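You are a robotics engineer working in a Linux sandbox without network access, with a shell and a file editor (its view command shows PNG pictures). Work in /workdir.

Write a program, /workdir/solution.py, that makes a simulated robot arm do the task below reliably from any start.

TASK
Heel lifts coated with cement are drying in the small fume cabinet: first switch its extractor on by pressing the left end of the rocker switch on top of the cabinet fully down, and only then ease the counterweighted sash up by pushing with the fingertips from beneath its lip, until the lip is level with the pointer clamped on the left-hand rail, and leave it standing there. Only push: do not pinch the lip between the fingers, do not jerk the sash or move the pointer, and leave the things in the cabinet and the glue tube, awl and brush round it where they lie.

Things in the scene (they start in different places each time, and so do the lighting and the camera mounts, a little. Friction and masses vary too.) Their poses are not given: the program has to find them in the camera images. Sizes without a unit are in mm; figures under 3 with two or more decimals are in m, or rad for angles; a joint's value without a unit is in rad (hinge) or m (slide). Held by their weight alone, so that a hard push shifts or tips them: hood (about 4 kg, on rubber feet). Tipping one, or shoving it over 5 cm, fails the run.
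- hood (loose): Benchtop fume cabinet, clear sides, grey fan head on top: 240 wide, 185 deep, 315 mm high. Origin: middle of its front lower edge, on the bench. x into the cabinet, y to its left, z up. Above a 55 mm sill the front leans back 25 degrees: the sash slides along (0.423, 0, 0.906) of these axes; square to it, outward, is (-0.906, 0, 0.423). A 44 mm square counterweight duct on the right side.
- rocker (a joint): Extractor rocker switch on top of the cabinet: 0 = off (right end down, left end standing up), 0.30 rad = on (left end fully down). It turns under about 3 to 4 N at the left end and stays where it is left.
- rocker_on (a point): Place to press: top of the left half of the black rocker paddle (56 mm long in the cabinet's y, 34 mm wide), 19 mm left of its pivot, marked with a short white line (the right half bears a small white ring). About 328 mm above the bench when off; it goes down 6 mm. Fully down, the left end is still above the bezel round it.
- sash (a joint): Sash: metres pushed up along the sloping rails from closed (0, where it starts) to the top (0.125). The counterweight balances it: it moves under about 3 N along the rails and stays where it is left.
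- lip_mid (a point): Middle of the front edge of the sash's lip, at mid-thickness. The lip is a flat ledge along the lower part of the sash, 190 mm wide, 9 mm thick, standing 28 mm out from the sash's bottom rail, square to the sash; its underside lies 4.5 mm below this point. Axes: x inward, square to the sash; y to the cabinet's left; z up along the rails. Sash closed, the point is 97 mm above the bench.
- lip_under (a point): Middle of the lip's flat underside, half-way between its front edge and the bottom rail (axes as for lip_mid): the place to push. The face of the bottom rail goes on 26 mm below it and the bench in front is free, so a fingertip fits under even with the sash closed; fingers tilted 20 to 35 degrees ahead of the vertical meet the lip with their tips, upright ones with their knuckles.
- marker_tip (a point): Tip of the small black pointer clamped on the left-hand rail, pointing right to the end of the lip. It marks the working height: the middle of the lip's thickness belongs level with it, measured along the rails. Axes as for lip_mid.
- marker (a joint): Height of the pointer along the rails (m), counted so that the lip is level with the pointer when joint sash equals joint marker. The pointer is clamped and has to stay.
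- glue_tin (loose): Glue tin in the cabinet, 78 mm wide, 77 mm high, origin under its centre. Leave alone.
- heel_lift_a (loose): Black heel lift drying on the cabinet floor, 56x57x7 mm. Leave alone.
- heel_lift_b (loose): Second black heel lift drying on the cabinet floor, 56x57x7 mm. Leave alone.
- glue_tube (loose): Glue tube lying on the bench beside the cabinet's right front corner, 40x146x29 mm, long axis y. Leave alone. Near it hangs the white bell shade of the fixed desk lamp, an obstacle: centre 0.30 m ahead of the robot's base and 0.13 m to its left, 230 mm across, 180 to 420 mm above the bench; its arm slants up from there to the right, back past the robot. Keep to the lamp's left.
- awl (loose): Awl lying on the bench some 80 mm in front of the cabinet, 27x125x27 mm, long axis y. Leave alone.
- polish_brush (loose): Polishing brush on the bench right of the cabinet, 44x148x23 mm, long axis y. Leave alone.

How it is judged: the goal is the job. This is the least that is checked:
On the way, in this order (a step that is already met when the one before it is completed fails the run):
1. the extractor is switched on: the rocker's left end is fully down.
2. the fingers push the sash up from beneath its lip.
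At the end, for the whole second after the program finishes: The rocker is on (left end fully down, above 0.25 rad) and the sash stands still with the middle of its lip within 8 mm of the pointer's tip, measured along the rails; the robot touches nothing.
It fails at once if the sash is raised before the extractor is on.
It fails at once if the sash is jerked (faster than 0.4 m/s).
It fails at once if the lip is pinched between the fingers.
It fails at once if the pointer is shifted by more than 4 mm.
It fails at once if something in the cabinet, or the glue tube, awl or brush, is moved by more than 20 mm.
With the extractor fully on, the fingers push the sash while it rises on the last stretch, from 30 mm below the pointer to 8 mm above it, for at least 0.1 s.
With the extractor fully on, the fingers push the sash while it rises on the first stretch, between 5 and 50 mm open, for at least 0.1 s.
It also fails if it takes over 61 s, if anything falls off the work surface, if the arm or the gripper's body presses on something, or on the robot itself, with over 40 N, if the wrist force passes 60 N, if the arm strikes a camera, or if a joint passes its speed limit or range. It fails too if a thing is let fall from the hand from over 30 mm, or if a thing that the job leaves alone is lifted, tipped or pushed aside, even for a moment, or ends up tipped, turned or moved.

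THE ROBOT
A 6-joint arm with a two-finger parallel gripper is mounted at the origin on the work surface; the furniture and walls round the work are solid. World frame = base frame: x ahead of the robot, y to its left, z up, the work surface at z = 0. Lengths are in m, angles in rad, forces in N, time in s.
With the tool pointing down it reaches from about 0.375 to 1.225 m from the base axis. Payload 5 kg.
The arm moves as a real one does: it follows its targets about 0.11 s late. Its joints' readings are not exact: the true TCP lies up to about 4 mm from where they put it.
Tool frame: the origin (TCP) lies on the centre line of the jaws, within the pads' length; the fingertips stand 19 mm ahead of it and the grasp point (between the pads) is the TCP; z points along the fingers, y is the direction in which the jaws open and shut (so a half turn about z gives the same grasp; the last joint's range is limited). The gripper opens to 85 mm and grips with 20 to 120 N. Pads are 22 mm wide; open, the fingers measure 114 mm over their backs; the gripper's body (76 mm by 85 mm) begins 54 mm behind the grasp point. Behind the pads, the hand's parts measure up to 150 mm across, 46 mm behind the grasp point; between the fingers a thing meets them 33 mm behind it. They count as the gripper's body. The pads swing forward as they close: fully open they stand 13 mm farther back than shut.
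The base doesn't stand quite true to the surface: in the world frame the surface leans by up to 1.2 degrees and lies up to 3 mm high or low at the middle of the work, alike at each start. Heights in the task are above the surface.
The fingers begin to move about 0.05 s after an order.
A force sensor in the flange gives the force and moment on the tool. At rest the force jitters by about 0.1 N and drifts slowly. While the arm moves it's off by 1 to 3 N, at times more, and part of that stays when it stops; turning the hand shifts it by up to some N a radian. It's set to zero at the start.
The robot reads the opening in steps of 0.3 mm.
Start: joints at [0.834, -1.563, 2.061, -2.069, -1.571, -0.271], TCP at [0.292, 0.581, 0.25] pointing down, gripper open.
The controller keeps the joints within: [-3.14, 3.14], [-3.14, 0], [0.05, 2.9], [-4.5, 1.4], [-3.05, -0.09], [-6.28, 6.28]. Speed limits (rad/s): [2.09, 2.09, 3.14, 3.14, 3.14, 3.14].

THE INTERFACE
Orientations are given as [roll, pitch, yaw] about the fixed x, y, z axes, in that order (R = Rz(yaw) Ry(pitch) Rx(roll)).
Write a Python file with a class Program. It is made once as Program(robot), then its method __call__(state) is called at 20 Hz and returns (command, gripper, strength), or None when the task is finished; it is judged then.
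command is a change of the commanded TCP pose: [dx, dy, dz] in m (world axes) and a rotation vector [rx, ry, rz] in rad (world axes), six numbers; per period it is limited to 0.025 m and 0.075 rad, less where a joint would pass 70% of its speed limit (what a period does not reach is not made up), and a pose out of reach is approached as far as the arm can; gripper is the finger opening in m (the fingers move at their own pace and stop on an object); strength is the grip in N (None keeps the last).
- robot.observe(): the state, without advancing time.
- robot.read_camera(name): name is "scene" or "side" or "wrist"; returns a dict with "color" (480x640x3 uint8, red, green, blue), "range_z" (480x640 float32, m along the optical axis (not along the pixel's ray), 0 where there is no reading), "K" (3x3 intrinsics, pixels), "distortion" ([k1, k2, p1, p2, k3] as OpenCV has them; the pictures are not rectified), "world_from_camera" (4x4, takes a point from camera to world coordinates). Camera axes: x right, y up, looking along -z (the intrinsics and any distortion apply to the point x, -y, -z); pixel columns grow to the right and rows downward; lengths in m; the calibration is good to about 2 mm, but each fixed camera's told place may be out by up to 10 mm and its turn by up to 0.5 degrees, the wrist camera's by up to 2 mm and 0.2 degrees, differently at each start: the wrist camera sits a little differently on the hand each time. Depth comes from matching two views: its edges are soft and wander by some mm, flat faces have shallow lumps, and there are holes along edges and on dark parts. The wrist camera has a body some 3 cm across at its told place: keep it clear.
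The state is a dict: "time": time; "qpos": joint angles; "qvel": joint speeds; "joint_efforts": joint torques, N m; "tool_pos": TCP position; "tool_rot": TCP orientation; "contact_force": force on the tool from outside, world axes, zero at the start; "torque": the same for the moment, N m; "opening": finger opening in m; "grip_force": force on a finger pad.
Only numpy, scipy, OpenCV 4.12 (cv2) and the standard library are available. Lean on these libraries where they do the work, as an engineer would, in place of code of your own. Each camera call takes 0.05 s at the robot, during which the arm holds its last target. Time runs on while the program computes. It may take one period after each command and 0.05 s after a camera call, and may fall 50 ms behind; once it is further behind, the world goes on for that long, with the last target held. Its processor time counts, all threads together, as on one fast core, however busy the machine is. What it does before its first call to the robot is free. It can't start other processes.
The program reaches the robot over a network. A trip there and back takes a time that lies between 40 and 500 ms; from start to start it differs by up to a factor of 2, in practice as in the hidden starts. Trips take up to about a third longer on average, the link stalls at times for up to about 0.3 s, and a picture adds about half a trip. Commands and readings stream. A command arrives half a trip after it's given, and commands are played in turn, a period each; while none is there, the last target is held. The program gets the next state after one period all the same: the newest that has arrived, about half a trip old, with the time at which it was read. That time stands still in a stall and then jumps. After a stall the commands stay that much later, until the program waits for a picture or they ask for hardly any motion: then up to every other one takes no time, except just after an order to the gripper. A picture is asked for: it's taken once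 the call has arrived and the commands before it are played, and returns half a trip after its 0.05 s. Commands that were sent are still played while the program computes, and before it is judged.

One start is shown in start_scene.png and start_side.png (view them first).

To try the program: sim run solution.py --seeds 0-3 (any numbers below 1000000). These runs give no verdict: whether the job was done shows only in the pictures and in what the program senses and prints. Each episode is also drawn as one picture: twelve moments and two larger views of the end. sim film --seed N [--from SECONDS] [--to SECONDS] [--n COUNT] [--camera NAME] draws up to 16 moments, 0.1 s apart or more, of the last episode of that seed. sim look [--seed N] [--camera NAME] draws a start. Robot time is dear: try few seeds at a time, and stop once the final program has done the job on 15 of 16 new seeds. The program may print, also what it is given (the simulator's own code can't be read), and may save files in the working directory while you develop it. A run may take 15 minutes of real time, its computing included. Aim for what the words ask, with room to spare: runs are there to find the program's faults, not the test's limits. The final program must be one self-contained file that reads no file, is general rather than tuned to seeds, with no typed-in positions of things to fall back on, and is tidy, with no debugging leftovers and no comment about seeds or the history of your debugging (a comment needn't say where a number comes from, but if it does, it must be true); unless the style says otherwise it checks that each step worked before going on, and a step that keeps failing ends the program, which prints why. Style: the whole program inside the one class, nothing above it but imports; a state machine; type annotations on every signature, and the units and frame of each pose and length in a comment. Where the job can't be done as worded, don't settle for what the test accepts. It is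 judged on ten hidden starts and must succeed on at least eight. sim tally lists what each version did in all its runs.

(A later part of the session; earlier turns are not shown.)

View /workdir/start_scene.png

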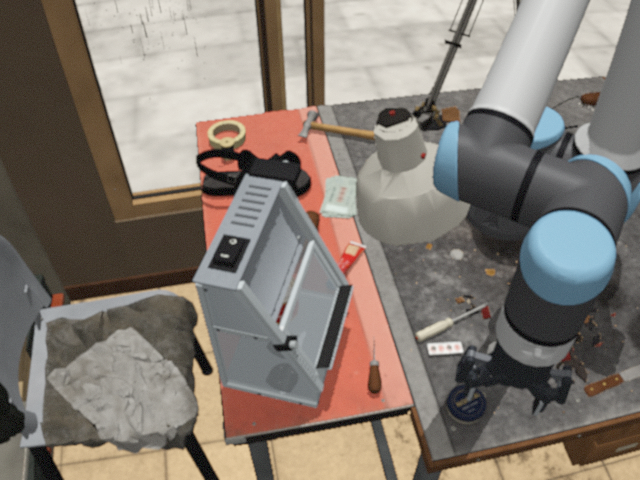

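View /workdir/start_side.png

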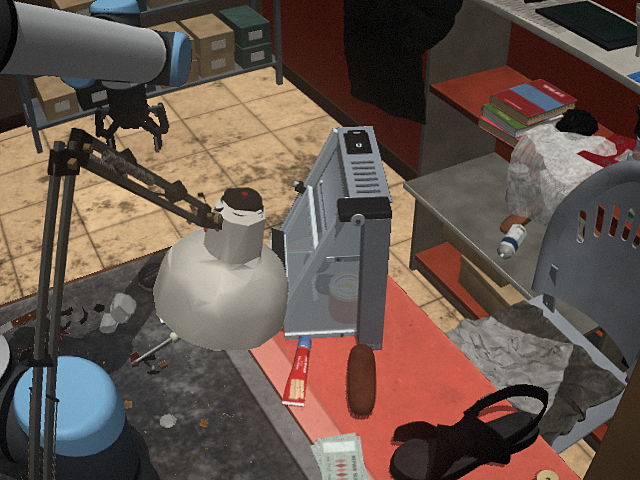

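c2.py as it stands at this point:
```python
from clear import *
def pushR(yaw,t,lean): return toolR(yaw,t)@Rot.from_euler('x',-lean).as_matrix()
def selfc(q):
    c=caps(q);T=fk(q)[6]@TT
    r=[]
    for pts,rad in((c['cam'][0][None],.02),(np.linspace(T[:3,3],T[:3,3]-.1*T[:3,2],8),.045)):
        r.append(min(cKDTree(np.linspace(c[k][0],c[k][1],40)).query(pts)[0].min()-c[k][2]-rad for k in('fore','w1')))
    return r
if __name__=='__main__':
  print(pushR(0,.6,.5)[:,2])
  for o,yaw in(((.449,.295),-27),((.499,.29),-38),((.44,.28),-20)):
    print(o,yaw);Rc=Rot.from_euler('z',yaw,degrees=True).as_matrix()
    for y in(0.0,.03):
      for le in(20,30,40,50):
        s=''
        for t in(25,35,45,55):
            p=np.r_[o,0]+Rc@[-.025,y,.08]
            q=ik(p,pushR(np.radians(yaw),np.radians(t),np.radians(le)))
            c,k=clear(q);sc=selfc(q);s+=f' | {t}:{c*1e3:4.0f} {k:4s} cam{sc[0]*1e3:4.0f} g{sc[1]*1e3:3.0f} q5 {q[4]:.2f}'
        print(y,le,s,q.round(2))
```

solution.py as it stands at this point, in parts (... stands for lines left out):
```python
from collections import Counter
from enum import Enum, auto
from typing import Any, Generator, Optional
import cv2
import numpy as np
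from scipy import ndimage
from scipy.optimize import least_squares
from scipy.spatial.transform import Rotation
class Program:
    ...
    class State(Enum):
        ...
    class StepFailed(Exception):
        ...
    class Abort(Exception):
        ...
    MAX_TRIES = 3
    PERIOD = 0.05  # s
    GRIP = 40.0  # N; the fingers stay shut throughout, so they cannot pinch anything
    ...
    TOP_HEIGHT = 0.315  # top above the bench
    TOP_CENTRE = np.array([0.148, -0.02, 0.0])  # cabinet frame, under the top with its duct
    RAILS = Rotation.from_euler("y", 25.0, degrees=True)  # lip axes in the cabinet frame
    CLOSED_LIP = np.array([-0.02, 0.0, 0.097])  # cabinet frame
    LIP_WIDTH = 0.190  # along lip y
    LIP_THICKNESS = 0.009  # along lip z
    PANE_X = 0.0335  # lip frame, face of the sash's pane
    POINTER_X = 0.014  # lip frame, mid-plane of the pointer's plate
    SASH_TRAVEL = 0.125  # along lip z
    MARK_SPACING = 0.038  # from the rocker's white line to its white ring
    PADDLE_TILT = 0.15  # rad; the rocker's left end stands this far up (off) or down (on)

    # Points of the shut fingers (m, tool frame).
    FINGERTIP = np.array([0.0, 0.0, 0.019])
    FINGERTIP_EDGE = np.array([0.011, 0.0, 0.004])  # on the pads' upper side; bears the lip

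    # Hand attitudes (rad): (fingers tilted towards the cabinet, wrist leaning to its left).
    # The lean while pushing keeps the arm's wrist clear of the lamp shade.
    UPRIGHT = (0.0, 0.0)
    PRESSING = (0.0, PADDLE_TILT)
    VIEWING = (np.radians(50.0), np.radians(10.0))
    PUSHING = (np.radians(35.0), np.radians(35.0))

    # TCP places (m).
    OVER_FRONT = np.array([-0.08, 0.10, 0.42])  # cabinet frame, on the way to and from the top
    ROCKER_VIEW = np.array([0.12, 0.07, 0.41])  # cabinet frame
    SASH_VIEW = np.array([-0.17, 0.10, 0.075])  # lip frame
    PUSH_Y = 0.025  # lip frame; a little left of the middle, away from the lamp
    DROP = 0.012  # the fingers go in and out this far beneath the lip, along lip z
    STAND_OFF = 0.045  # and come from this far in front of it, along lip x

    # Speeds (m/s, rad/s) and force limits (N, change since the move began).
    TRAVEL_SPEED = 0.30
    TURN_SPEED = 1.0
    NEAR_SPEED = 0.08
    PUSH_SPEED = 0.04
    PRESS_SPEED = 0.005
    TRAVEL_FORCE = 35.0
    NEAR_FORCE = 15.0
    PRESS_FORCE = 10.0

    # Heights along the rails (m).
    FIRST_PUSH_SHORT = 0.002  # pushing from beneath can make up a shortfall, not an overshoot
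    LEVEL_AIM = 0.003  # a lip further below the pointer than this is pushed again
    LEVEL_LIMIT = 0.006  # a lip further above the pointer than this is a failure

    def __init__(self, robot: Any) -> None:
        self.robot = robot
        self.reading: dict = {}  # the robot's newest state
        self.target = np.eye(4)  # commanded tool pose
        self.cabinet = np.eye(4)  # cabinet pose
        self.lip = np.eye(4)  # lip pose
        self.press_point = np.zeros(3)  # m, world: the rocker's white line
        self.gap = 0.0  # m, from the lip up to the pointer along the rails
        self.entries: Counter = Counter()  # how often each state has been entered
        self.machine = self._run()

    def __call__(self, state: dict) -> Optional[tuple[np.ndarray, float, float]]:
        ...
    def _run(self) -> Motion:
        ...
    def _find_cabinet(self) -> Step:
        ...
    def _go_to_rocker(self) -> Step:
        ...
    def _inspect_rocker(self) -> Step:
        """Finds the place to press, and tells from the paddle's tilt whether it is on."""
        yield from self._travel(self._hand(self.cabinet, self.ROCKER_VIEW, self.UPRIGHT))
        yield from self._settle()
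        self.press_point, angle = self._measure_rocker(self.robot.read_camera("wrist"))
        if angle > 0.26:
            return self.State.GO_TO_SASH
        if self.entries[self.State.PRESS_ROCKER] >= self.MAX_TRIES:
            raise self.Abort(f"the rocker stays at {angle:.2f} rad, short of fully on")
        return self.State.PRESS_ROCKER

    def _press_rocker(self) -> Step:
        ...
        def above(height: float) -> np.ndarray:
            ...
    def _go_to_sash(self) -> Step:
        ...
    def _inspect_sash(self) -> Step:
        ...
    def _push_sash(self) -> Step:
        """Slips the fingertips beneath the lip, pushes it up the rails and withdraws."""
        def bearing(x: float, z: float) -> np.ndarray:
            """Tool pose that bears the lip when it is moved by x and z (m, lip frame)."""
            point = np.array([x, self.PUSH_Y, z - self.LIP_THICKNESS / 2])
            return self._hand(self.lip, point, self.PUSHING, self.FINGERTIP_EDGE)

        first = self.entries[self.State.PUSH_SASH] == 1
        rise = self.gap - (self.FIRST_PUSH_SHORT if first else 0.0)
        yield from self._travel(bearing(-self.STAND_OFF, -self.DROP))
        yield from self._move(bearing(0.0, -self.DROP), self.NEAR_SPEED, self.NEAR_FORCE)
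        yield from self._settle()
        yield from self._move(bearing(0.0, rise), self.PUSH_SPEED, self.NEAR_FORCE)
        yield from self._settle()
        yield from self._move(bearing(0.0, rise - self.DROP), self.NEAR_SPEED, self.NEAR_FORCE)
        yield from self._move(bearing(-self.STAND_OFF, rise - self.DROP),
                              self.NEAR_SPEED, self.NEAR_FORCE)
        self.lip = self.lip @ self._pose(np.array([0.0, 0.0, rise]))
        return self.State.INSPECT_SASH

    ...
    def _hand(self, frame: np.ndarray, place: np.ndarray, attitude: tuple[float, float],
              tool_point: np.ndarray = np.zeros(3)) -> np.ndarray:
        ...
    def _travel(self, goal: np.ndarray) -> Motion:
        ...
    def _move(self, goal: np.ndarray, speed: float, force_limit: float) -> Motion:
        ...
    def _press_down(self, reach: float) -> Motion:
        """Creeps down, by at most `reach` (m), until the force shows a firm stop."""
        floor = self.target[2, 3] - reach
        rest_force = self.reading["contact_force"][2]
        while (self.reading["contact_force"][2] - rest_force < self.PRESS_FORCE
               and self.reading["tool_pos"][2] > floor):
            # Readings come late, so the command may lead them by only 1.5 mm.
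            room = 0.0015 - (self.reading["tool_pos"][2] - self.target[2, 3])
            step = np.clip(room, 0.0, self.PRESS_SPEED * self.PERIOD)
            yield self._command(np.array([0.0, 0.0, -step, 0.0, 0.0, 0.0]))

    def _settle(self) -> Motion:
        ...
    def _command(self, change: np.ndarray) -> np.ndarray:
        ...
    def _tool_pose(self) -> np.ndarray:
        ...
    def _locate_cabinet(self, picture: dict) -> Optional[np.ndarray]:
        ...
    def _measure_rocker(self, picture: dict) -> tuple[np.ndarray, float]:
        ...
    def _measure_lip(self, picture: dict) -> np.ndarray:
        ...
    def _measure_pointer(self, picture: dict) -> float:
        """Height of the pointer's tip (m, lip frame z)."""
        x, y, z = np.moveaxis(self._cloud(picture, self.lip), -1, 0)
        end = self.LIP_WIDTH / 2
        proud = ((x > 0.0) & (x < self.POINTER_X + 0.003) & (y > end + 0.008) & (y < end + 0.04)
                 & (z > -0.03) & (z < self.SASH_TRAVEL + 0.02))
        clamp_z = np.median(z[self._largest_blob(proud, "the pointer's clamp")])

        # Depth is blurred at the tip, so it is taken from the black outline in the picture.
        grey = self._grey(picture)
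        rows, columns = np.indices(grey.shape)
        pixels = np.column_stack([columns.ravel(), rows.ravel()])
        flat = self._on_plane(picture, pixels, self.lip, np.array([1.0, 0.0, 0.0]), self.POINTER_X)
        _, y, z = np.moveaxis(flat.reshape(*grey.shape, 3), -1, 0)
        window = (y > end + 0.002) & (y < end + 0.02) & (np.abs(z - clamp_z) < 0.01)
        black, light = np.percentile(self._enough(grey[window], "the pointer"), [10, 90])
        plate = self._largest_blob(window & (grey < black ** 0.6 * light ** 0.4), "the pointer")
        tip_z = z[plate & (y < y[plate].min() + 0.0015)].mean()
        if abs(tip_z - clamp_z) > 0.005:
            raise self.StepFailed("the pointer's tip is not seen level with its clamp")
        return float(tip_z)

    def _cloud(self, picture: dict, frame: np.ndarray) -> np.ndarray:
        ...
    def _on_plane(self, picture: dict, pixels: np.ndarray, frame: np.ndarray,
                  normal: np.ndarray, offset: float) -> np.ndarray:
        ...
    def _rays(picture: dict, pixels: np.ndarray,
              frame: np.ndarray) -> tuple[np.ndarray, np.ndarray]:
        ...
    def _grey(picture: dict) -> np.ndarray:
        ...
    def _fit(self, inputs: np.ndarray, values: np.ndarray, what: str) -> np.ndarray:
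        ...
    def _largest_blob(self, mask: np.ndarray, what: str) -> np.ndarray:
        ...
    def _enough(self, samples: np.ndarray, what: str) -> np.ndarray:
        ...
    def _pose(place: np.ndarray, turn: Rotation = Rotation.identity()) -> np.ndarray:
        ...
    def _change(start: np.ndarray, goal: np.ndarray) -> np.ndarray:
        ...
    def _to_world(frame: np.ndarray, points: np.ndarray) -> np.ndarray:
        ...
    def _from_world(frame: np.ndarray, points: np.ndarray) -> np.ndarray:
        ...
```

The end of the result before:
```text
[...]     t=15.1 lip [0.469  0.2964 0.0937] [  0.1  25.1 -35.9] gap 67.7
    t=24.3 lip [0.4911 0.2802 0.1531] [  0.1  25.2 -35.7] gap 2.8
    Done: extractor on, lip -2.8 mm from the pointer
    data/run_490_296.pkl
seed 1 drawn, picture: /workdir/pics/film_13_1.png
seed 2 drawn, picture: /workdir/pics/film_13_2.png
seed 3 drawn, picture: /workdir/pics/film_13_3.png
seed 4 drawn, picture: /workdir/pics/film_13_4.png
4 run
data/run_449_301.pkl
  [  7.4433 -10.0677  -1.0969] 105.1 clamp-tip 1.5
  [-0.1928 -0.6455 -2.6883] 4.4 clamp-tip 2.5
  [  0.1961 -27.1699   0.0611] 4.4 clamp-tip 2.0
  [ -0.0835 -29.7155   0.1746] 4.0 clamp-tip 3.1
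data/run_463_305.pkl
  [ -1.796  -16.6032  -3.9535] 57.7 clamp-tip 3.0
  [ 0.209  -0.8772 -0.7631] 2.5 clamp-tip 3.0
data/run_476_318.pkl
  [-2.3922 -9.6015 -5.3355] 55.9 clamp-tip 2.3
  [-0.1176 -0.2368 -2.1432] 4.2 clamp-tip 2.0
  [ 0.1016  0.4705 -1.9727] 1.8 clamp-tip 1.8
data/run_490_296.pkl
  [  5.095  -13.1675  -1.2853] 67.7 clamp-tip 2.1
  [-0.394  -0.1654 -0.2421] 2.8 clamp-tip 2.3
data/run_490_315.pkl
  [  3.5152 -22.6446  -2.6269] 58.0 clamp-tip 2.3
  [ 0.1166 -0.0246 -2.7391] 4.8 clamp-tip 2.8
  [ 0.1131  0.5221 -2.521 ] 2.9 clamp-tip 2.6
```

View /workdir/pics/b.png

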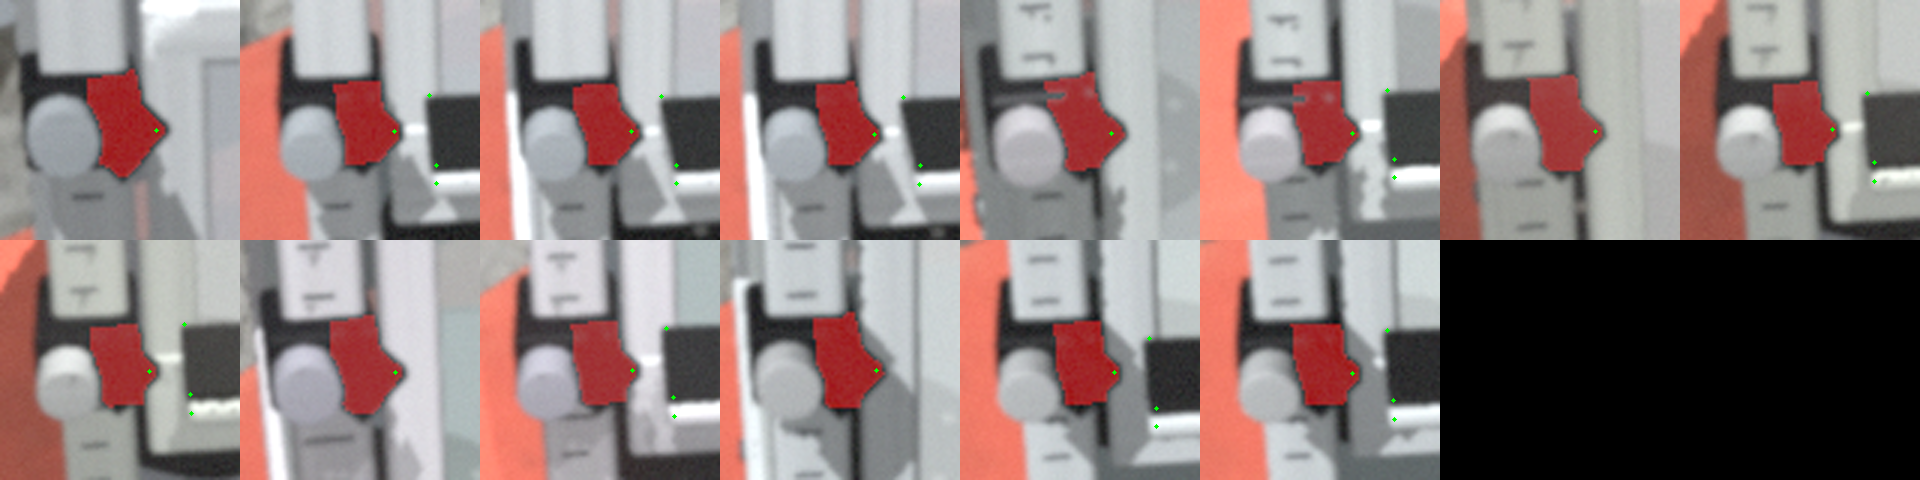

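```bash
cd /workdir; python3 - <<'E'
s=open('solution.py').read()
def rep(a,b):
    global s
    assert s.count(a)==1,a
    s=s.replace(a,b)
rep("""    FIRST_PUSH_SHORT = 0.002  # pushing from beneath can make up a shortfall, not an overshoot
    LEVEL_AIM = 0.003 ""","""    FIRST_SLACK = 0.001  # the fingers are expected to rise this much more than the lip
    MAX_SLACK = 0.005
    LEVEL_AIM = 0.003 """)
rep("""        self.entries: Counter""","""        self.slack = self.FIRST_SLACK  # m, added to a push along the rails
        self.entries: Counter""")
rep("""        first = self.entries[self.State.PUSH_SASH] == 1
        rise = self.gap - (self.FIRST_PUSH_SHORT if first else 0.0)
""","""        if self.entries[self.State.PUSH_SASH] > 1:  # the last push fell short by the gap
            self.slack = min(self.slack + self.gap, self.MAX_SLACK)
        rise = self.gap + self.slack
""")
rep("np.array([0.0, 0.0, rise]))","np.array([0.0, 0.0, self.gap]))")
rep("if angle > 0.26:","if angle > self.ROCKER_ON:")
rep("""
    # Points of the shut""","""    ROCKER_ON = 0.275  # rad; a rocker seen beyond this angle counts as fully on

    # Points of the shut""")
rep(s[s.index("        while (self.reading[\"contact_force\"][2]"):s.index("            step = np.clip(room")],
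"""        for _ in range(int(6.0 / self.PERIOD)):
            height = self.reading["tool_pos"][2]
            if self.reading["contact_force"][2] - rest_force > self.PRESS_FORCE or height < floor:
                return
            # Readings come late; letting the command lead them by only 1.8 mm caps the force.
            room = 0.0018 - (height - self.target[2, 3])
""")
rep("abs(tip_z - clamp_z) > 0.005","abs(tip_z - clamp_z) > 0.006")
open('solution.py','w').write(s)
E
cat solution.py wrap.txt > dev.py; mkdir -p data/old; mv data/run_* data/old; sim run dev.py --seeds 5-8; python3 off2.py data/run_*
cat > mc.py <<'E'
from c2 import *
import sys
for f in sys.argv[1:]:
    d=pickle.load(open(f,'rb'));Q=[t[0]['qpos'] for t in d['t'][::3]]
    print(f,min(clear(q) for q in Q),np.min([selfc(q) for q in Q],0).round(3),np.min(Q,0).round(2),np.max(Q,0).round(2))
E
python3 mc.py data/run_* data/old/*; sim film --seed 5 --from 15 --to 23 --n 8 --camera wrist
```

View /workdir/pics/b.png

```text
seed 5: ran (25.9 s, 0.18 s of it while the program computed)
  peaks (forces smoothed over 0.04 s; joint_speed as a share of its limit): {'wrist_N': 15.13, 'joint_speed': 0.3}
  printed:
    t=4.7 rocker [0.6467 0.2868 0.3259] 0.001
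    t=10.3 rocker [0.6476 0.2886 0.3205] 0.299
    t=13.7 lip [0.4621 0.3113 0.0954] [  0.4  24.8 -32.7] gap 101.2
    t=24.1 lip [0.4986 0.2882 0.189 ] [  0.3  24.7 -32.7] gap -1.6
    Done: extractor on, lip +1.6 mm from the pointer
    data/run_479_316.pkl
seed 6: ran (25.82 s, 0.15 s of it while the program computed)
  peaks (forces smoothed over 0.04 s; joint_speed as a share of its limit): {'wrist_N': 15.91, 'joint_speed': 0.3}
  printed:
    t=4.8 rocker [0.6265 0.2747 0.3265] 0.004
    t=10.8 rocker [0.6273 0.2765 0.3212] 0.3
    t=14.4 lip [0.4421 0.2907 0.0935] [  0.1  24.7 -29.9] gap 74.8
    t=24.0 lip [0.4689 0.2746 0.1607] [  0.3  24.6 -29.9] gap -0.3
    Done: extractor on, lip +0.3 mm from the pointer
    data/run_470_294.pkl
seed 7: ran (26.5 s, 0.2 s of it while the program computed)
  peaks (forces smoothed over 0.04 s; joint_speed as a share of its limit): {'wrist_N': 15.46, 'joint_speed': 0.29}
  printed:
    t=4.8 rocker [0.6382 0.2909 0.3261] 0.006
    t=10.9 rocker [0.6394 0.2925 0.3207] 0.301
    t=14.7 lip [0.4548 0.3181 0.0938] [  0.2  24.9 -33.5] gap 86.1
    t=24.7 lip [0.4844 0.2982 0.1717] [  0.2  25.1 -33.7] gap 0.2
    Done: extractor on, lip -0.2 mm from the pointer
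    data/run_466_323.pkl
seed 8: ran (25.72 s, 0.31 s of it while the program computed)
  peaks (forces smoothed over 0.04 s; joint_speed as a share of its limit): {'wrist_N': 15.55, 'joint_speed': 0.3}
  printed:
    t=4.7 rocker [0.6275 0.3226 0.3266] 0.002
    t=10.5 rocker [0.6283 0.3245 0.3212] 0.301
    t=14.1 lip [0.4418 0.3219 0.0939] [  0.2  24.9 -24.7] gap 85.0
    t=24.0 lip [0.4736 0.3069 0.1706] [ -0.1  25.1 -24.9] gap 1.1
    Done: extractor on, lip -1.1 mm from the pointer
    data/run_472_313.pkl
seed 5 drawn, picture: /workdir/pics/film_17_5.png
seed 6 drawn, picture: /workdir/pics/film_17_6.png
seed 7 drawn, picture: /workdir/pics/film_17_7.png
seed 8 drawn, picture: /workdir/pics/film_17_8.png
4 run
data/run_466_323.pkl
  [ 13.7059 -10.6826   2.8642] 86.1 clamp-tip 1.6
  [-0.4325 -0.0583 -0.4543] 0.2 clamp-tip 2.2
data/run_470_294.pkl
  [ -0.1739 -17.9172  -3.9846] 74.8 clamp-tip 2.2
  [ 0.3386 -0.4281 -0.6637] -0.3 clamp-tip 2.8
data/run_472_313.pkl
  [-8.3785 -6.8915 -7.3656] 85.0 clamp-tip 2.3
  [-0.3961 -0.063  -0.6291] 1.1 clamp-tip 2.4
data/run_479_316.pkl
  [  8.422  -13.4337   2.1804] 101.2 clamp-tip 1.1
  [0.0249 0.9895 1.8567] -1.6 clamp-tip 2.7
data/run_466_323.pkl (np.float64(0.11563654538995867), 'fore') [0.033 0.069] [ 0.22 -1.67  1.75 -2.07 -2.45 -0.27] [ 0.92 -1.22  2.1  -1.71 -1.57  1.73]
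data/run_470_294.pkl (np.float64(0.09116351353588613), 'w1') [0.038 0.069] [ 0.18 -1.71  1.78 -2.11 -2.46 -0.27] [ 0.9  -1.26  2.18 -1.72 -1.57  1.64]
data/run_472_313.pkl (np.float64(0.10723587184861659), 'w1') [0.043 0.069] [ 0.22 -1.7   1.74 -2.18 -2.46 -0.27] [ 0.93 -1.25  2.17 -1.72 -1.57  1.57]
data/run_479_316.pkl (np.float64(0.11571725139158444), 'fore') [0.037 0.069] [ 0.21 -1.67  1.74 -2.08 -2.46 -0.27] [ 0.91 -1.22  2.11 -1.72 -1.57  1.67]
data/old/run_449_301.pkl (np.float64(0.08607207729488213), 'w1') [0.04  0.069] [ 0.21 -1.74  1.78 -2.14 -2.46 -0.27] [ 0.94 -1.27  2.21 -1.72 -1.57  1.61]
data/old/run_463_305.pkl (np.float64(0.11085049178814192), 'fore') [0.032 0.069] [ 0.18 -1.69  1.79 -2.07 -2.45 -0.27] [ 0.9  -1.25  2.14 -1.71 -1.57  1.77]
data/old/run_476_318.pkl (np.float64(0.0970120361218615), 'w1') [0.049 0.069] [ 0.24 -1.7   1.73 -2.29 -2.46 -0.27] [ 0.94 -1.25  2.21 -1.73 -1.57  1.51]
data/old/run_490_296.pkl (np.float64(0.10932514901359063), 'fore') [0.032 0.07 ] [ 0.15 -1.66  1.75 -2.07 -2.45 -0.27] [ 0.85 -1.22  2.1  -1.71 -1.57  1.75]
data/old/run_490_315.pkl (np.float64(0.09992755512584127), 'fore') [0.045 0.069] [ 0.22 -1.67  1.73 -2.22 -2.46 -0.27] [ 0.91 -1.24  2.17 -1.72 -1.57  1.56]
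picture: /workdir/pics/part_0_5.png
```

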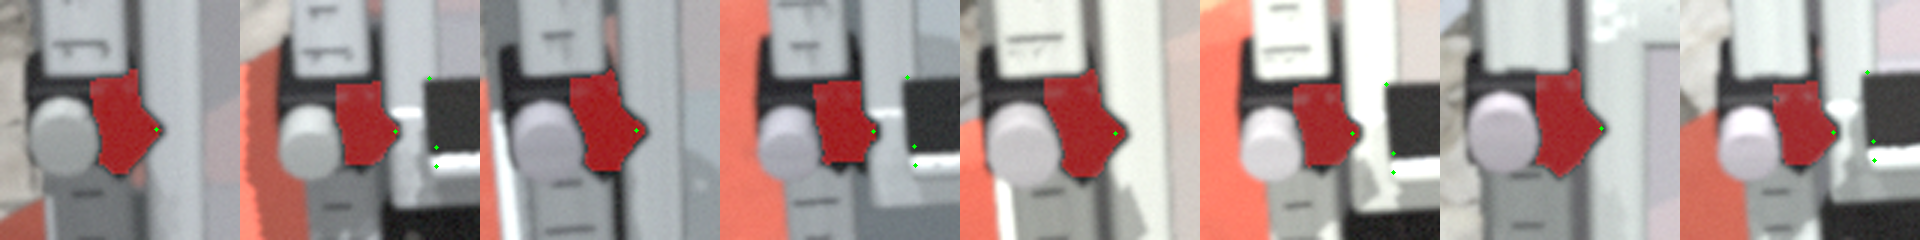

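View /workdir/pics/part_0_5.png

```bash
cd /workdir; sim film --seed 5 --from 16.5 --to 22 --n 4 --camera scene
```

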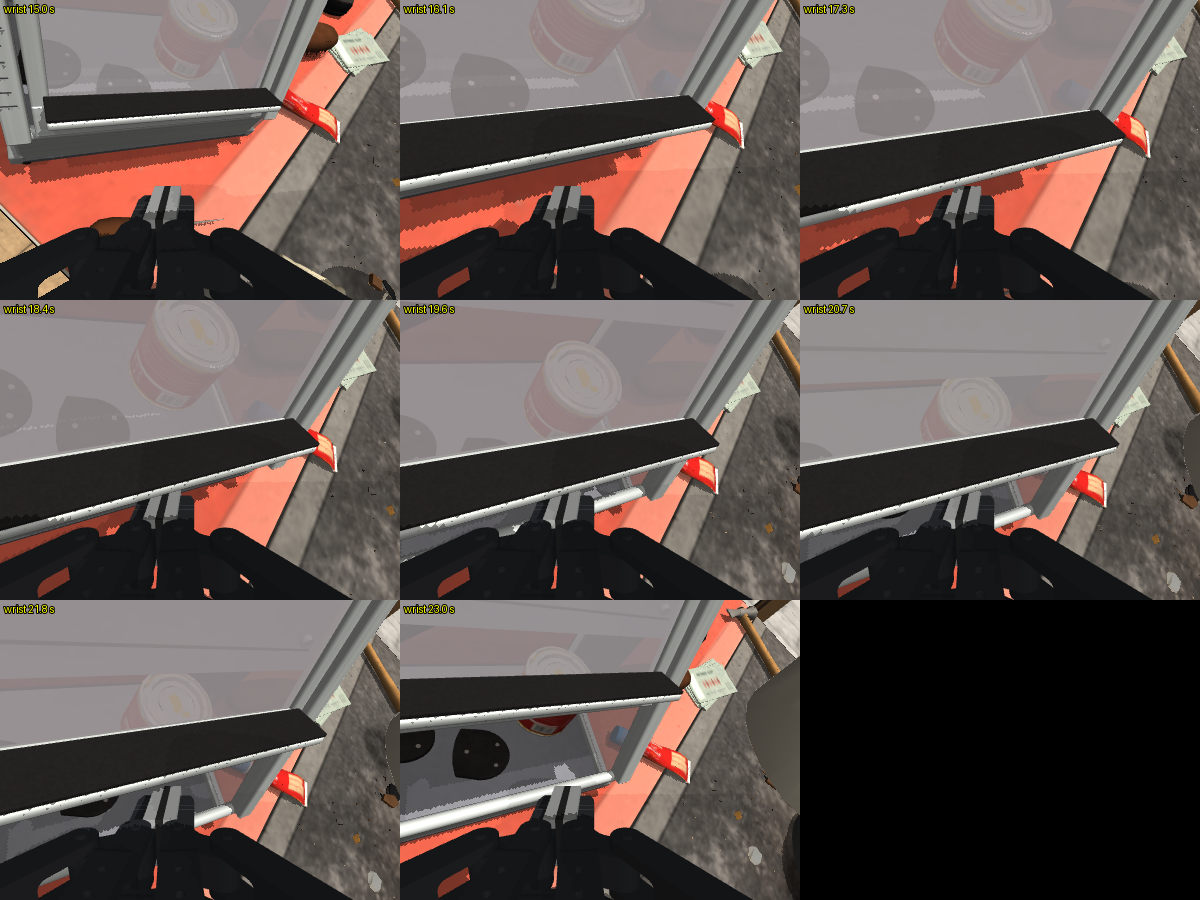

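```text
picture: /workdir/pics/part_1_5.png
```

```bash
cd /workdir; sed -i 's/PUSH_Y = 0.025 /PUSH_Y = 0.012 /' solution.py; awk 'length>100' solution.py; sed -n 40,112p solution.py; sim run solution.py --seeds 100-107
```

```text
        """The job cannot go on."""

    Step = Generator[np.ndarray, None, State]
    Motion = Generator[np.ndarray, None, None]

    MAX_TRIES = 3
    PERIOD = 0.05  # s
    GRIP = 40.0  # N; the fingers stay shut throughout, so they cannot pinch anything

    # The cabinet (m).
    TOP_HEIGHT = 0.315  # top above the bench
    TOP_CENTRE = np.array([0.148, -0.02, 0.0])  # cabinet frame, under the top with its duct
    RAILS = Rotation.from_euler("y", 25.0, degrees=True)  # lip axes in the cabinet frame
    CLOSED_LIP = np.array([-0.02, 0.0, 0.097])  # cabinet frame
    LIP_WIDTH = 0.190  # along lip y
    LIP_THICKNESS = 0.009  # along lip z
    PANE_X = 0.0335  # lip frame, face of the sash's pane
    POINTER_X = 0.014  # lip frame, mid-plane of the pointer's plate
    SASH_TRAVEL = 0.125  # along lip z
    MARK_SPACING = 0.038  # from the rocker's white line to its white ring
    PADDLE_TILT = 0.15  # rad; the rocker's left end stands this far up (off) or down (on)
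    ROCKER_ON = 0.275  # rad; a rocker seen beyond this angle counts as fully on

    # Points of the shut fingers (m, tool frame).
    FINGERTIP = np.array([0.0, 0.0, 0.019])
    FINGERTIP_EDGE = np.array([0.011, 0.0, 0.004])  # on the pads' upper side; bears the lip

    # Hand attitudes (rad): (fingers tilted towards the cabinet, wrist leaning to its left).
    # The lean while pushing keeps the arm's wrist clear of the lamp shade.
    UPRIGHT = (0.0, 0.0)
    PRESSING = (0.0, PADDLE_TILT)
    VIEWING = (np.radians(50.0), np.radians(10.0))
    PUSHING = (np.radians(35.0), np.radians(35.0))

    # TCP places (m).
    OVER_FRONT = np.array([-0.08, 0.10, 0.42])  # cabinet frame, on the way to and from the top
    ROCKER_VIEW = np.array([0.12, 0.07, 0.41])  # cabinet frame
    SASH_VIEW = np.array([-0.17, 0.10, 0.075])  # lip frame
    PUSH_Y = 0.012  # lip frame; a little left of the middle, away from the lamp
    DROP = 0.012  # the fingers go in and out this far beneath the lip, along lip z
    STAND_OFF = 0.045  # and come from this far in front of it, along lip x

    # Speeds (m/s, rad/s) and force limits (N, change since the move began).
    TRAVEL_SPEED = 0.30
    TURN_SPEED = 1.0
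    NEAR_SPEED = 0.08
    PUSH_SPEED = 0.04
    PRESS_SPEED = 0.005
    TRAVEL_FORCE = 35.0
    NEAR_FORCE = 15.0
    PRESS_FORCE = 10.0

    # Heights along the rails (m).
    FIRST_SLACK = 0.001  # the fingers are expected to rise this much more than the lip
    MAX_SLACK = 0.005
    LEVEL_AIM = 0.003  # a lip further below the pointer than this is pushed again
    LEVEL_LIMIT = 0.006  # a lip further above the pointer than this is a failure

    def __init__(self, robot: Any) -> None:
        self.robot = robot
        self.reading: dict = {}  # the robot's newest state
        self.target = np.eye(4)  # commanded tool pose
        self.cabinet = np.eye(4)  # cabinet pose
        self.lip = np.eye(4)  # lip pose
        self.press_point = np.zeros(3)  # m, world: the rocker's white line
        self.gap = 0.0  # m, from the lip up to the pointer along the rails
        self.slack = self.FIRST_SLACK  # m, added to a push along the rails
        self.entries: Counter = Counter()  # how often each state has been entered
        self.machine = self._run()

    def __call__(self, state: dict) -> Optional[tuple[np.ndarray, float, float]]:
        self.reading = state
        command = next(self.machine, None)
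seed 100: ran (25.58 s, 0.2 s of it while the program computed)
  peaks (forces smoothed over 0.04 s; joint_speed as a share of its limit): {'wrist_N': 15.41, 'joint_speed': 0.29}
  printed:
    Done: extractor on, lip -1.2 mm from the pointer
seed 101: ran (26.72 s, 0.17 s of it while the program computed)
  peaks (forces smoothed over 0.04 s; joint_speed as a share of its limit): {'wrist_N': 12.95, 'joint_speed': 0.3}
  printed:
    Done: extractor on, lip -1.8 mm from the pointer
seed 102: ran (25.09 s, 0.15 s of it while the program computed)
  peaks (forces smoothed over 0.04 s; joint_speed as a share of its limit): {'wrist_N': 15.3, 'joint_speed': 0.3}
  printed:
    Done: extractor on, lip +1.2 mm from the pointer
seed 103: ran (23.81 s, 0.17 s of it while the program computed)
  peaks (forces smoothed over 0.04 s; joint_speed as a share of its limit): {'wrist_N': 15.96, 'joint_speed': 0.3}
  printed:
    Done: extractor on, lip -1.5 mm from the pointer
seed 104: ran (24.87 s, 0.22 s of it while the program computed)
  peaks (forces smoothed over 0.04 s; joint_speed as a share of its limit): {'wrist_N': 14.28, 'joint_speed': 0.29}
  printed:
    Done: extractor on, lip -0.8 mm from the pointer
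seed 105: ran (25.8 s, 0.16 s of it while the program computed)
  peaks (forces smoothed over 0.04 s; joint_speed as a share of its limit): {'wrist_N': 14.87, 'joint_speed': 0.3}
  printed:
    Done: extractor on, lip +0.5 mm from the pointer
seed 106: ran (24.07 s, 0.17 s of it while the program computed)
  peaks (forces smoothed over 0.04 s; joint_speed as a share of its limit): {'wrist_N': 15.24, 'joint_speed': 0.3}
  printed:
    Done: extractor on, lip +0.0 mm from the pointer
seed 107: ran (23.68 s, 0.16 s of it while the program computed)
  peaks (forces smoothed over 0.04 s; joint_speed as a share of its limit): {'wrist_N': 14.93, 'joint_speed': 0.3}
  printed:
    Done: extractor on, lip +1.2 mm from the pointer
seed 100 drawn, picture: /workdir/pics/film_25_100.png
seed 101 drawn, picture: /workdir/pics/film_25_101.png
seed 102 drawn, picture: /workdir/pics/film_25_102.png
seed 103 drawn, picture: /workdir/pics/film_25_103.png
seed 104 drawn, picture: /workdir/pics/film_25_104.png
seed 105 drawn, picture: /workdir/pics/film_25_105.png
seed 106 drawn, picture: /workdir/pics/film_25_106.png
seed 107 drawn, picture: /workdir/pics/film_25_107.png
8 run
```

```bash
cd /workdir; sim run solution.py --seeds 108-115 | grep -v drawn; python3 - <<'E'
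import cv2,glob,numpy as np
F=[glob.glob(f'pics/film_*_{s}.png')[0] for s in range(100,116)]
I=[cv2.imread(f) for f in F]
w=[cv2.resize(i[675:,:600],(480,360),interpolation=cv2.INTER_AREA) for i in I]
cv2.imwrite('pics/a.png',np.vstack([np.hstack(w[k:k+4]) for k in range(0,16,4)]))
w=[cv2.resize(np.hstack([i[30:200,70:200],i[480:650,970:1100]]),(480,314),interpolation=cv2.INTER_CUBIC) for i in I]
cv2.imwrite('pics/b.png',np.vstack([np.hstack(w[k:k+4]) for k in range(0,16,4)]))
E
sim tally
```

View /workdir/pics/a.png

View /workdir/pics/b.png

```text
seed 108: ran (24.98 s, 0.23 s of it while the program computed)
  peaks (forces smoothed over 0.04 s; joint_speed as a share of its limit): {'wrist_N': 14.91, 'joint_speed': 0.3}
  printed:
    Done: extractor on, lip -1.5 mm from the pointer
seed 109: ran (25.25 s, 0.15 s of it while the program computed)
  peaks (forces smoothed over 0.04 s; joint_speed as a share of its limit): {'wrist_N': 14.99, 'joint_speed': 0.29}
  printed:
    Done: extractor on, lip -0.1 mm from the pointer
seed 110: ran (24.97 s, 0.17 s of it while the program computed)
  peaks (forces smoothed over 0.04 s; joint_speed as a share of its limit): {'wrist_N': 14.1, 'joint_speed': 0.3}
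  printed:
    Done: extractor on, lip -1.7 mm from the pointer
seed 111: ran (24.66 s, 0.15 s of it while the program computed)
  peaks (forces smoothed over 0.04 s; joint_speed as a share of its limit): {'wrist_N': 15.41, 'joint_speed': 0.29}
  printed:
    Done: extractor on, lip -0.5 mm from the pointer
seed 112: ran (25.17 s, 0.12 s of it while the program computed)
  peaks (forces smoothed over 0.04 s; joint_speed as a share of its limit): {'wrist_N': 15.46, 'joint_speed': 0.29}
  printed:
    Done: extractor on, lip +0.2 mm from the pointer
seed 113: ran (24.36 s, 0.17 s of it while the program computed)
  peaks (forces smoothed over 0.04 s; joint_speed as a share of its limit): {'wrist_N': 15.07, 'joint_speed': 0.29}
  printed:
    Done: extractor on, lip +1.2 mm from the pointer
seed 114: ran (23.31 s, 0.19 s of it while the program computed)
  peaks (forces smoothed over 0.04 s; joint_speed as a share of its limit): {'wrist_N': 15.56, 'joint_speed': 0.3}
  printed:
    Done: extractor on, lip +0.1 mm from the pointer
seed 115: ran (22.52 s, 0.16 s of it while the program computed)
  peaks (forces smoothed over 0.04 s; joint_speed as a share of its limit): {'wrist_N': 16.24, 'joint_speed': 0.3}
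  printed:
    Done: extractor on, lip +2.0 mm from the pointer
8 run
version 1, cap.py: 6 runs, on seeds 0-5; peak wrist force 0 N, highest fall 0 mm, largest shift of a thing to be left alone 0 mm
version 2, explore.py: 2 runs, on seeds 0-1; peak wrist force 1 N, highest fall 0 mm, largest shift of a thing to be left alone 0 mm
version 3, dev.py: 1 runs, on seeds 0; peak wrist force 13 N, highest fall 0 mm, largest shift of a thing to be left alone 0 mm
version 4, dev.py: 4 runs, on seeds 1-4; peak wrist force 14 N, highest fall 0 mm, largest shift of a thing to be left alone 0 mm
version 5, dev.py: 4 runs, on seeds 5-8; peak wrist force 16 N, highest fall 0 mm, largest shift of a thing to be left alone 0 mm
version 6, solution.py as it stands: 16 runs, on seeds 100-115; peak wrist force 16 N, highest fall 0 mm, largest shift of a thing to be left alone 0 mm
```

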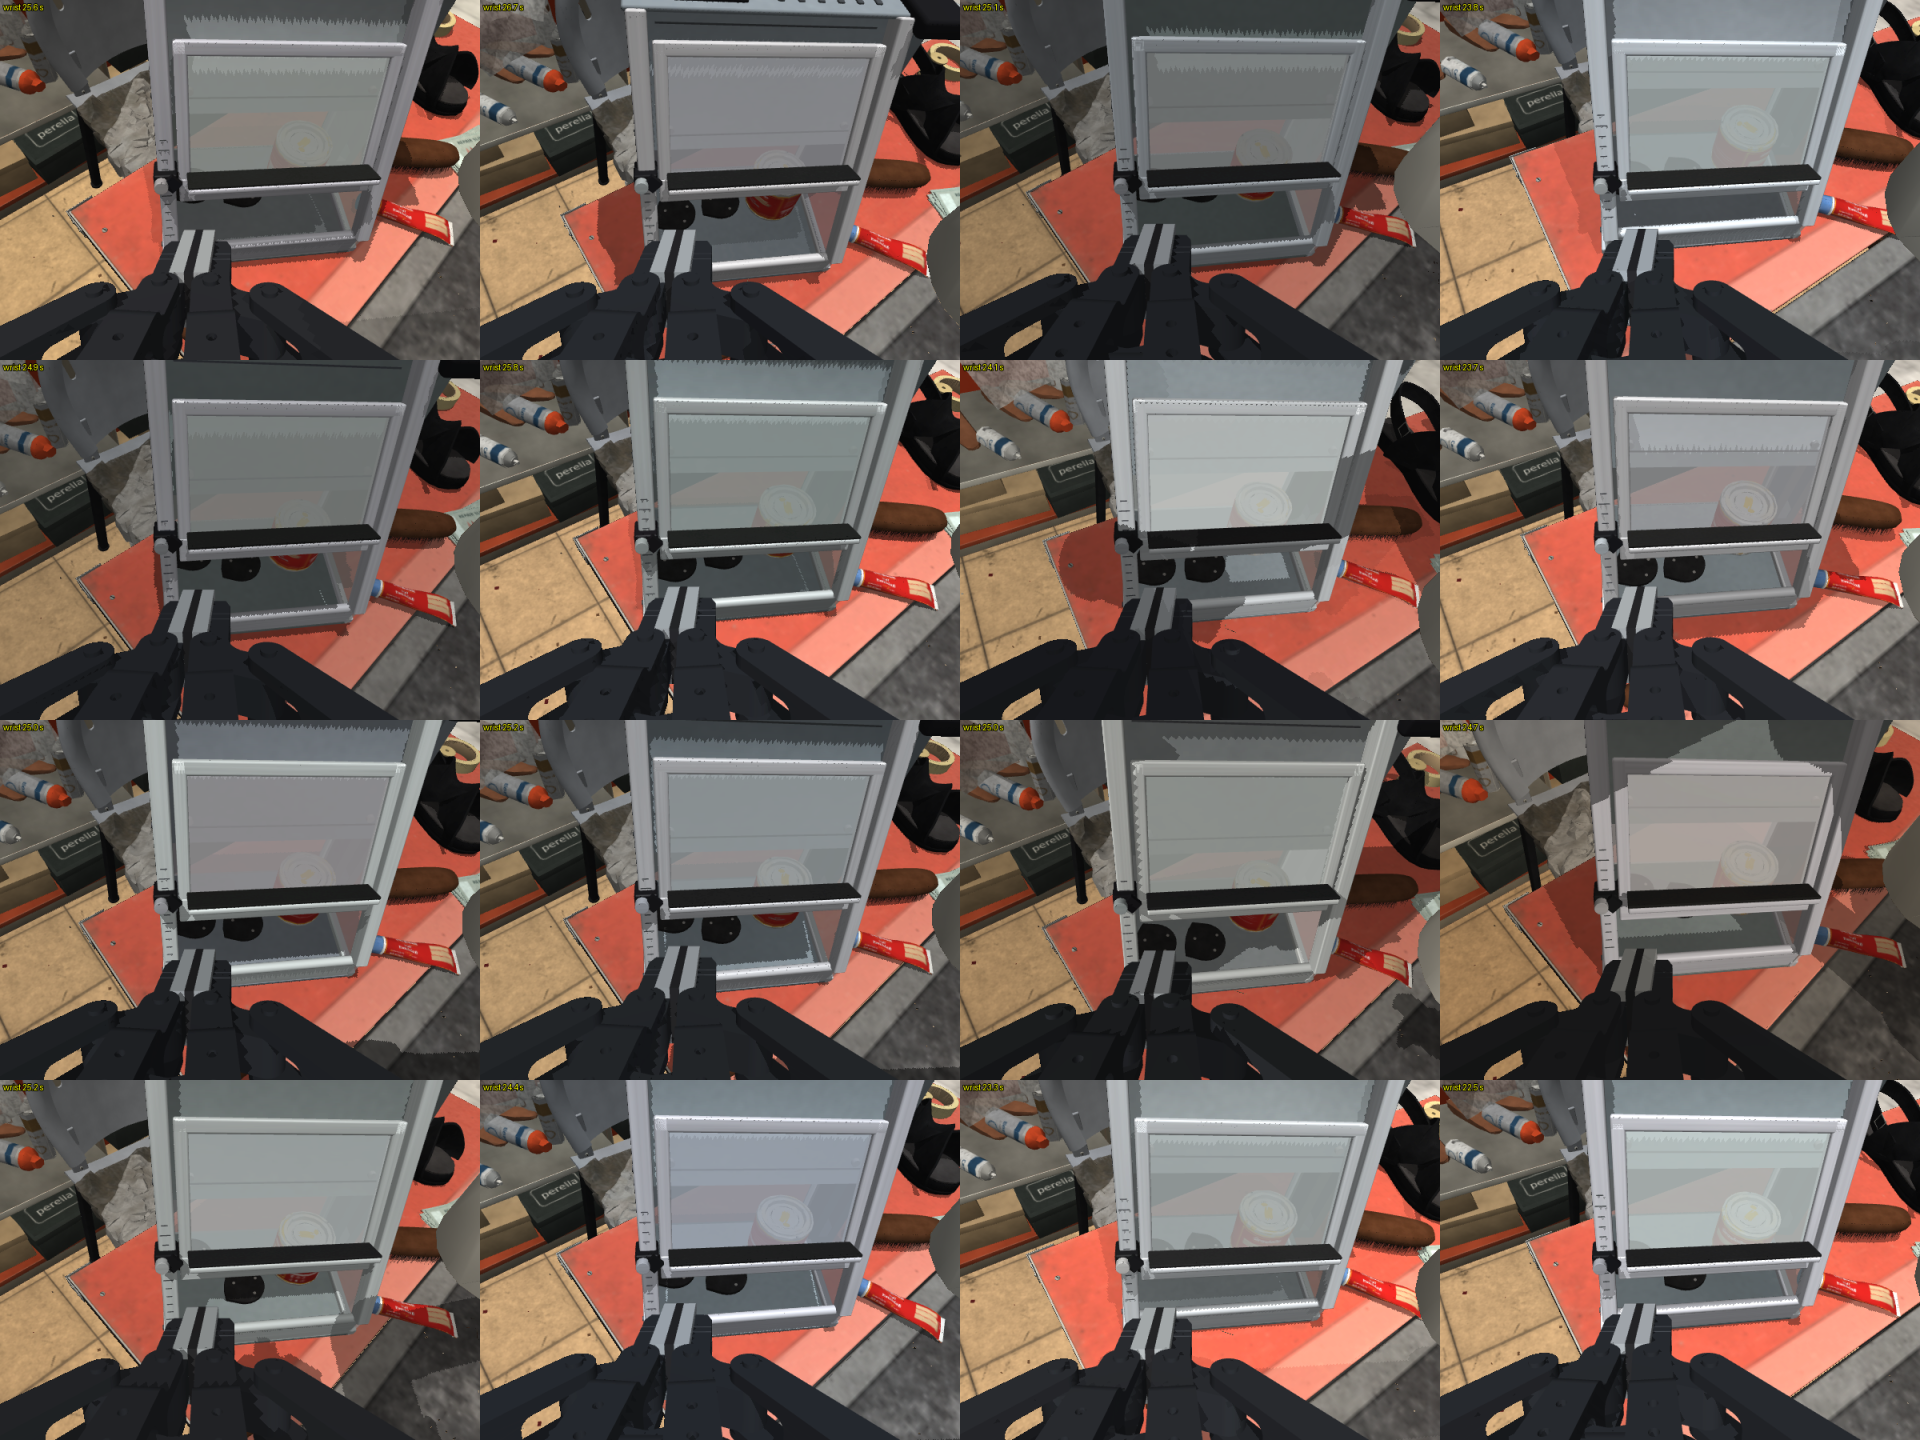

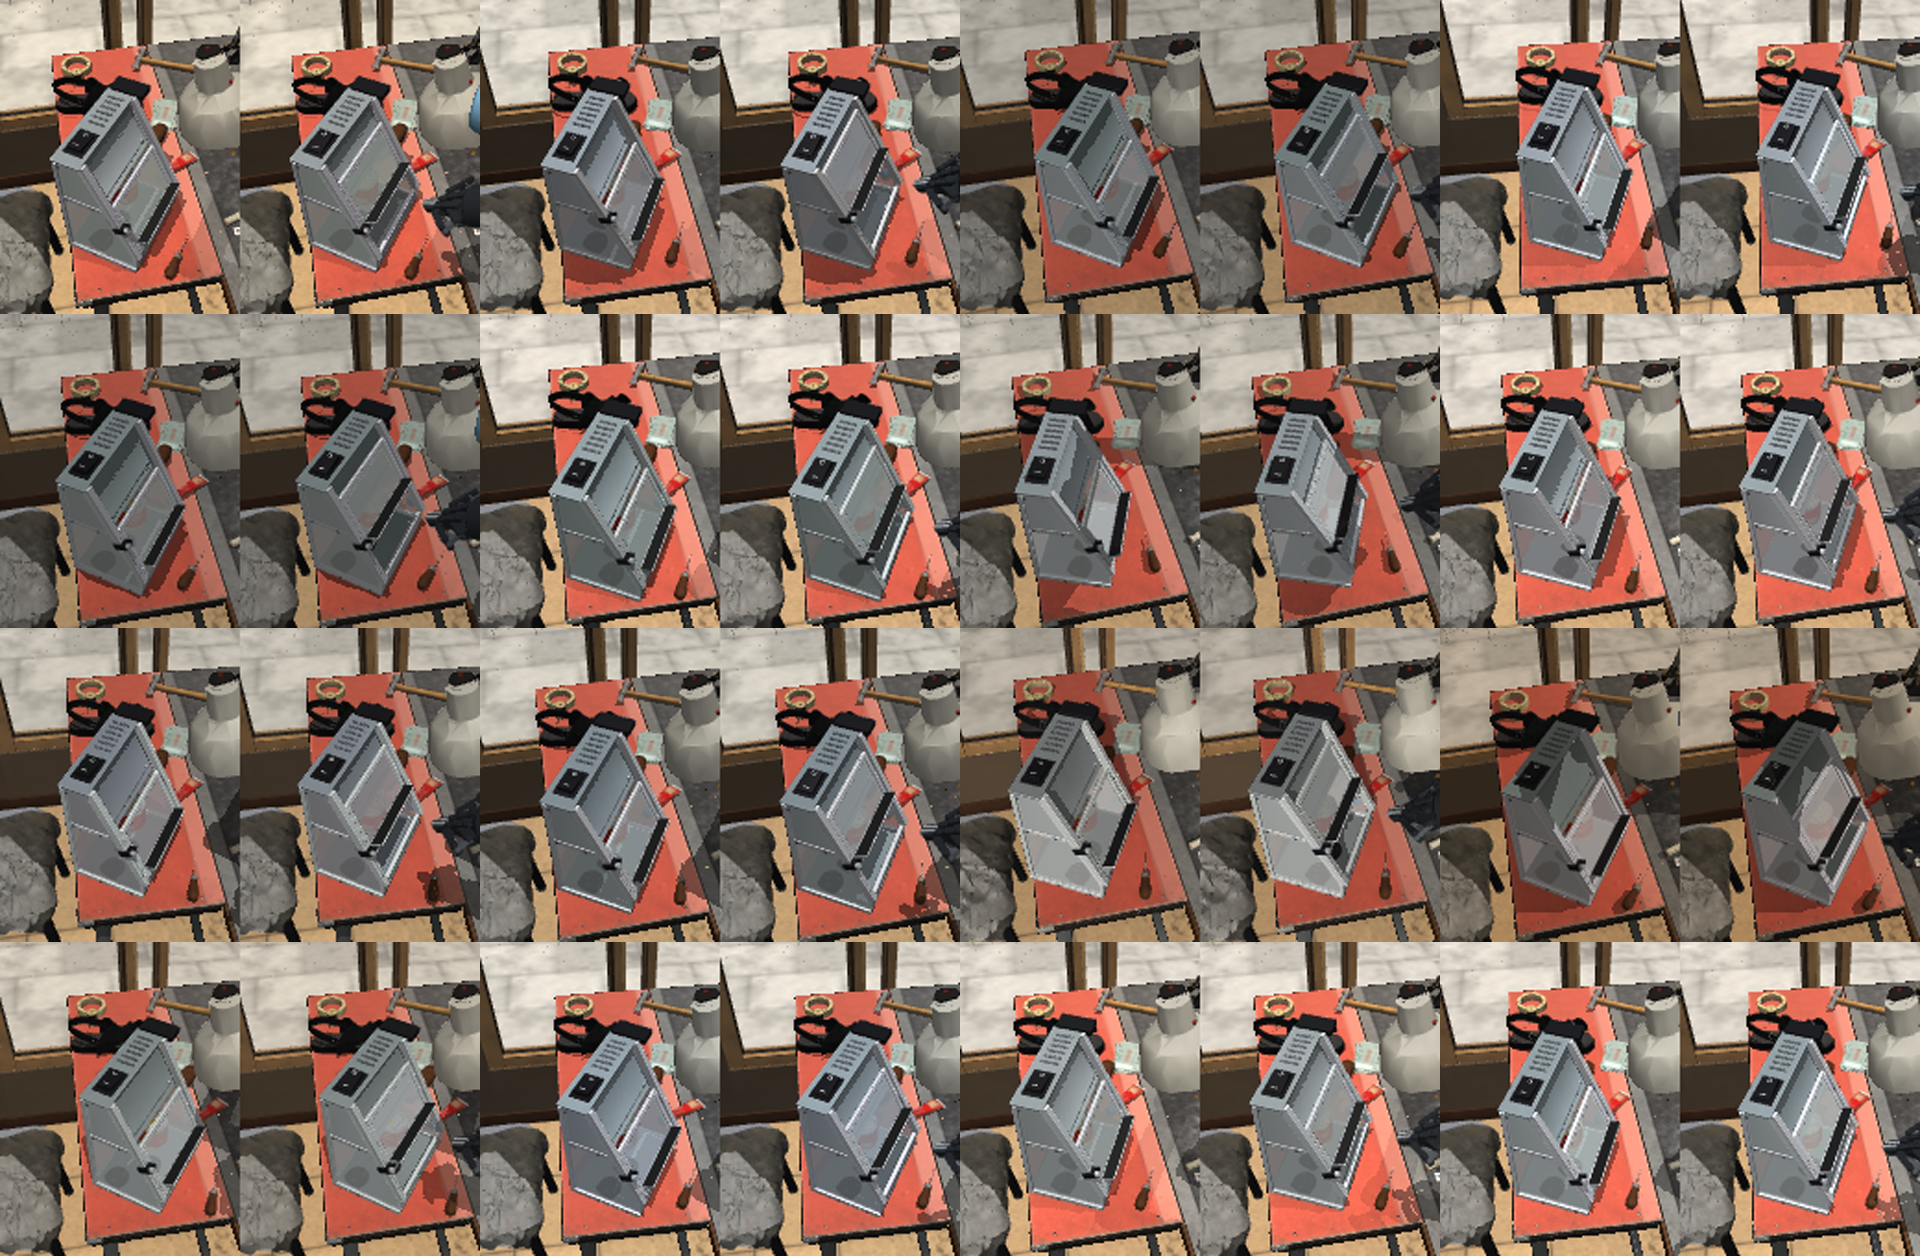

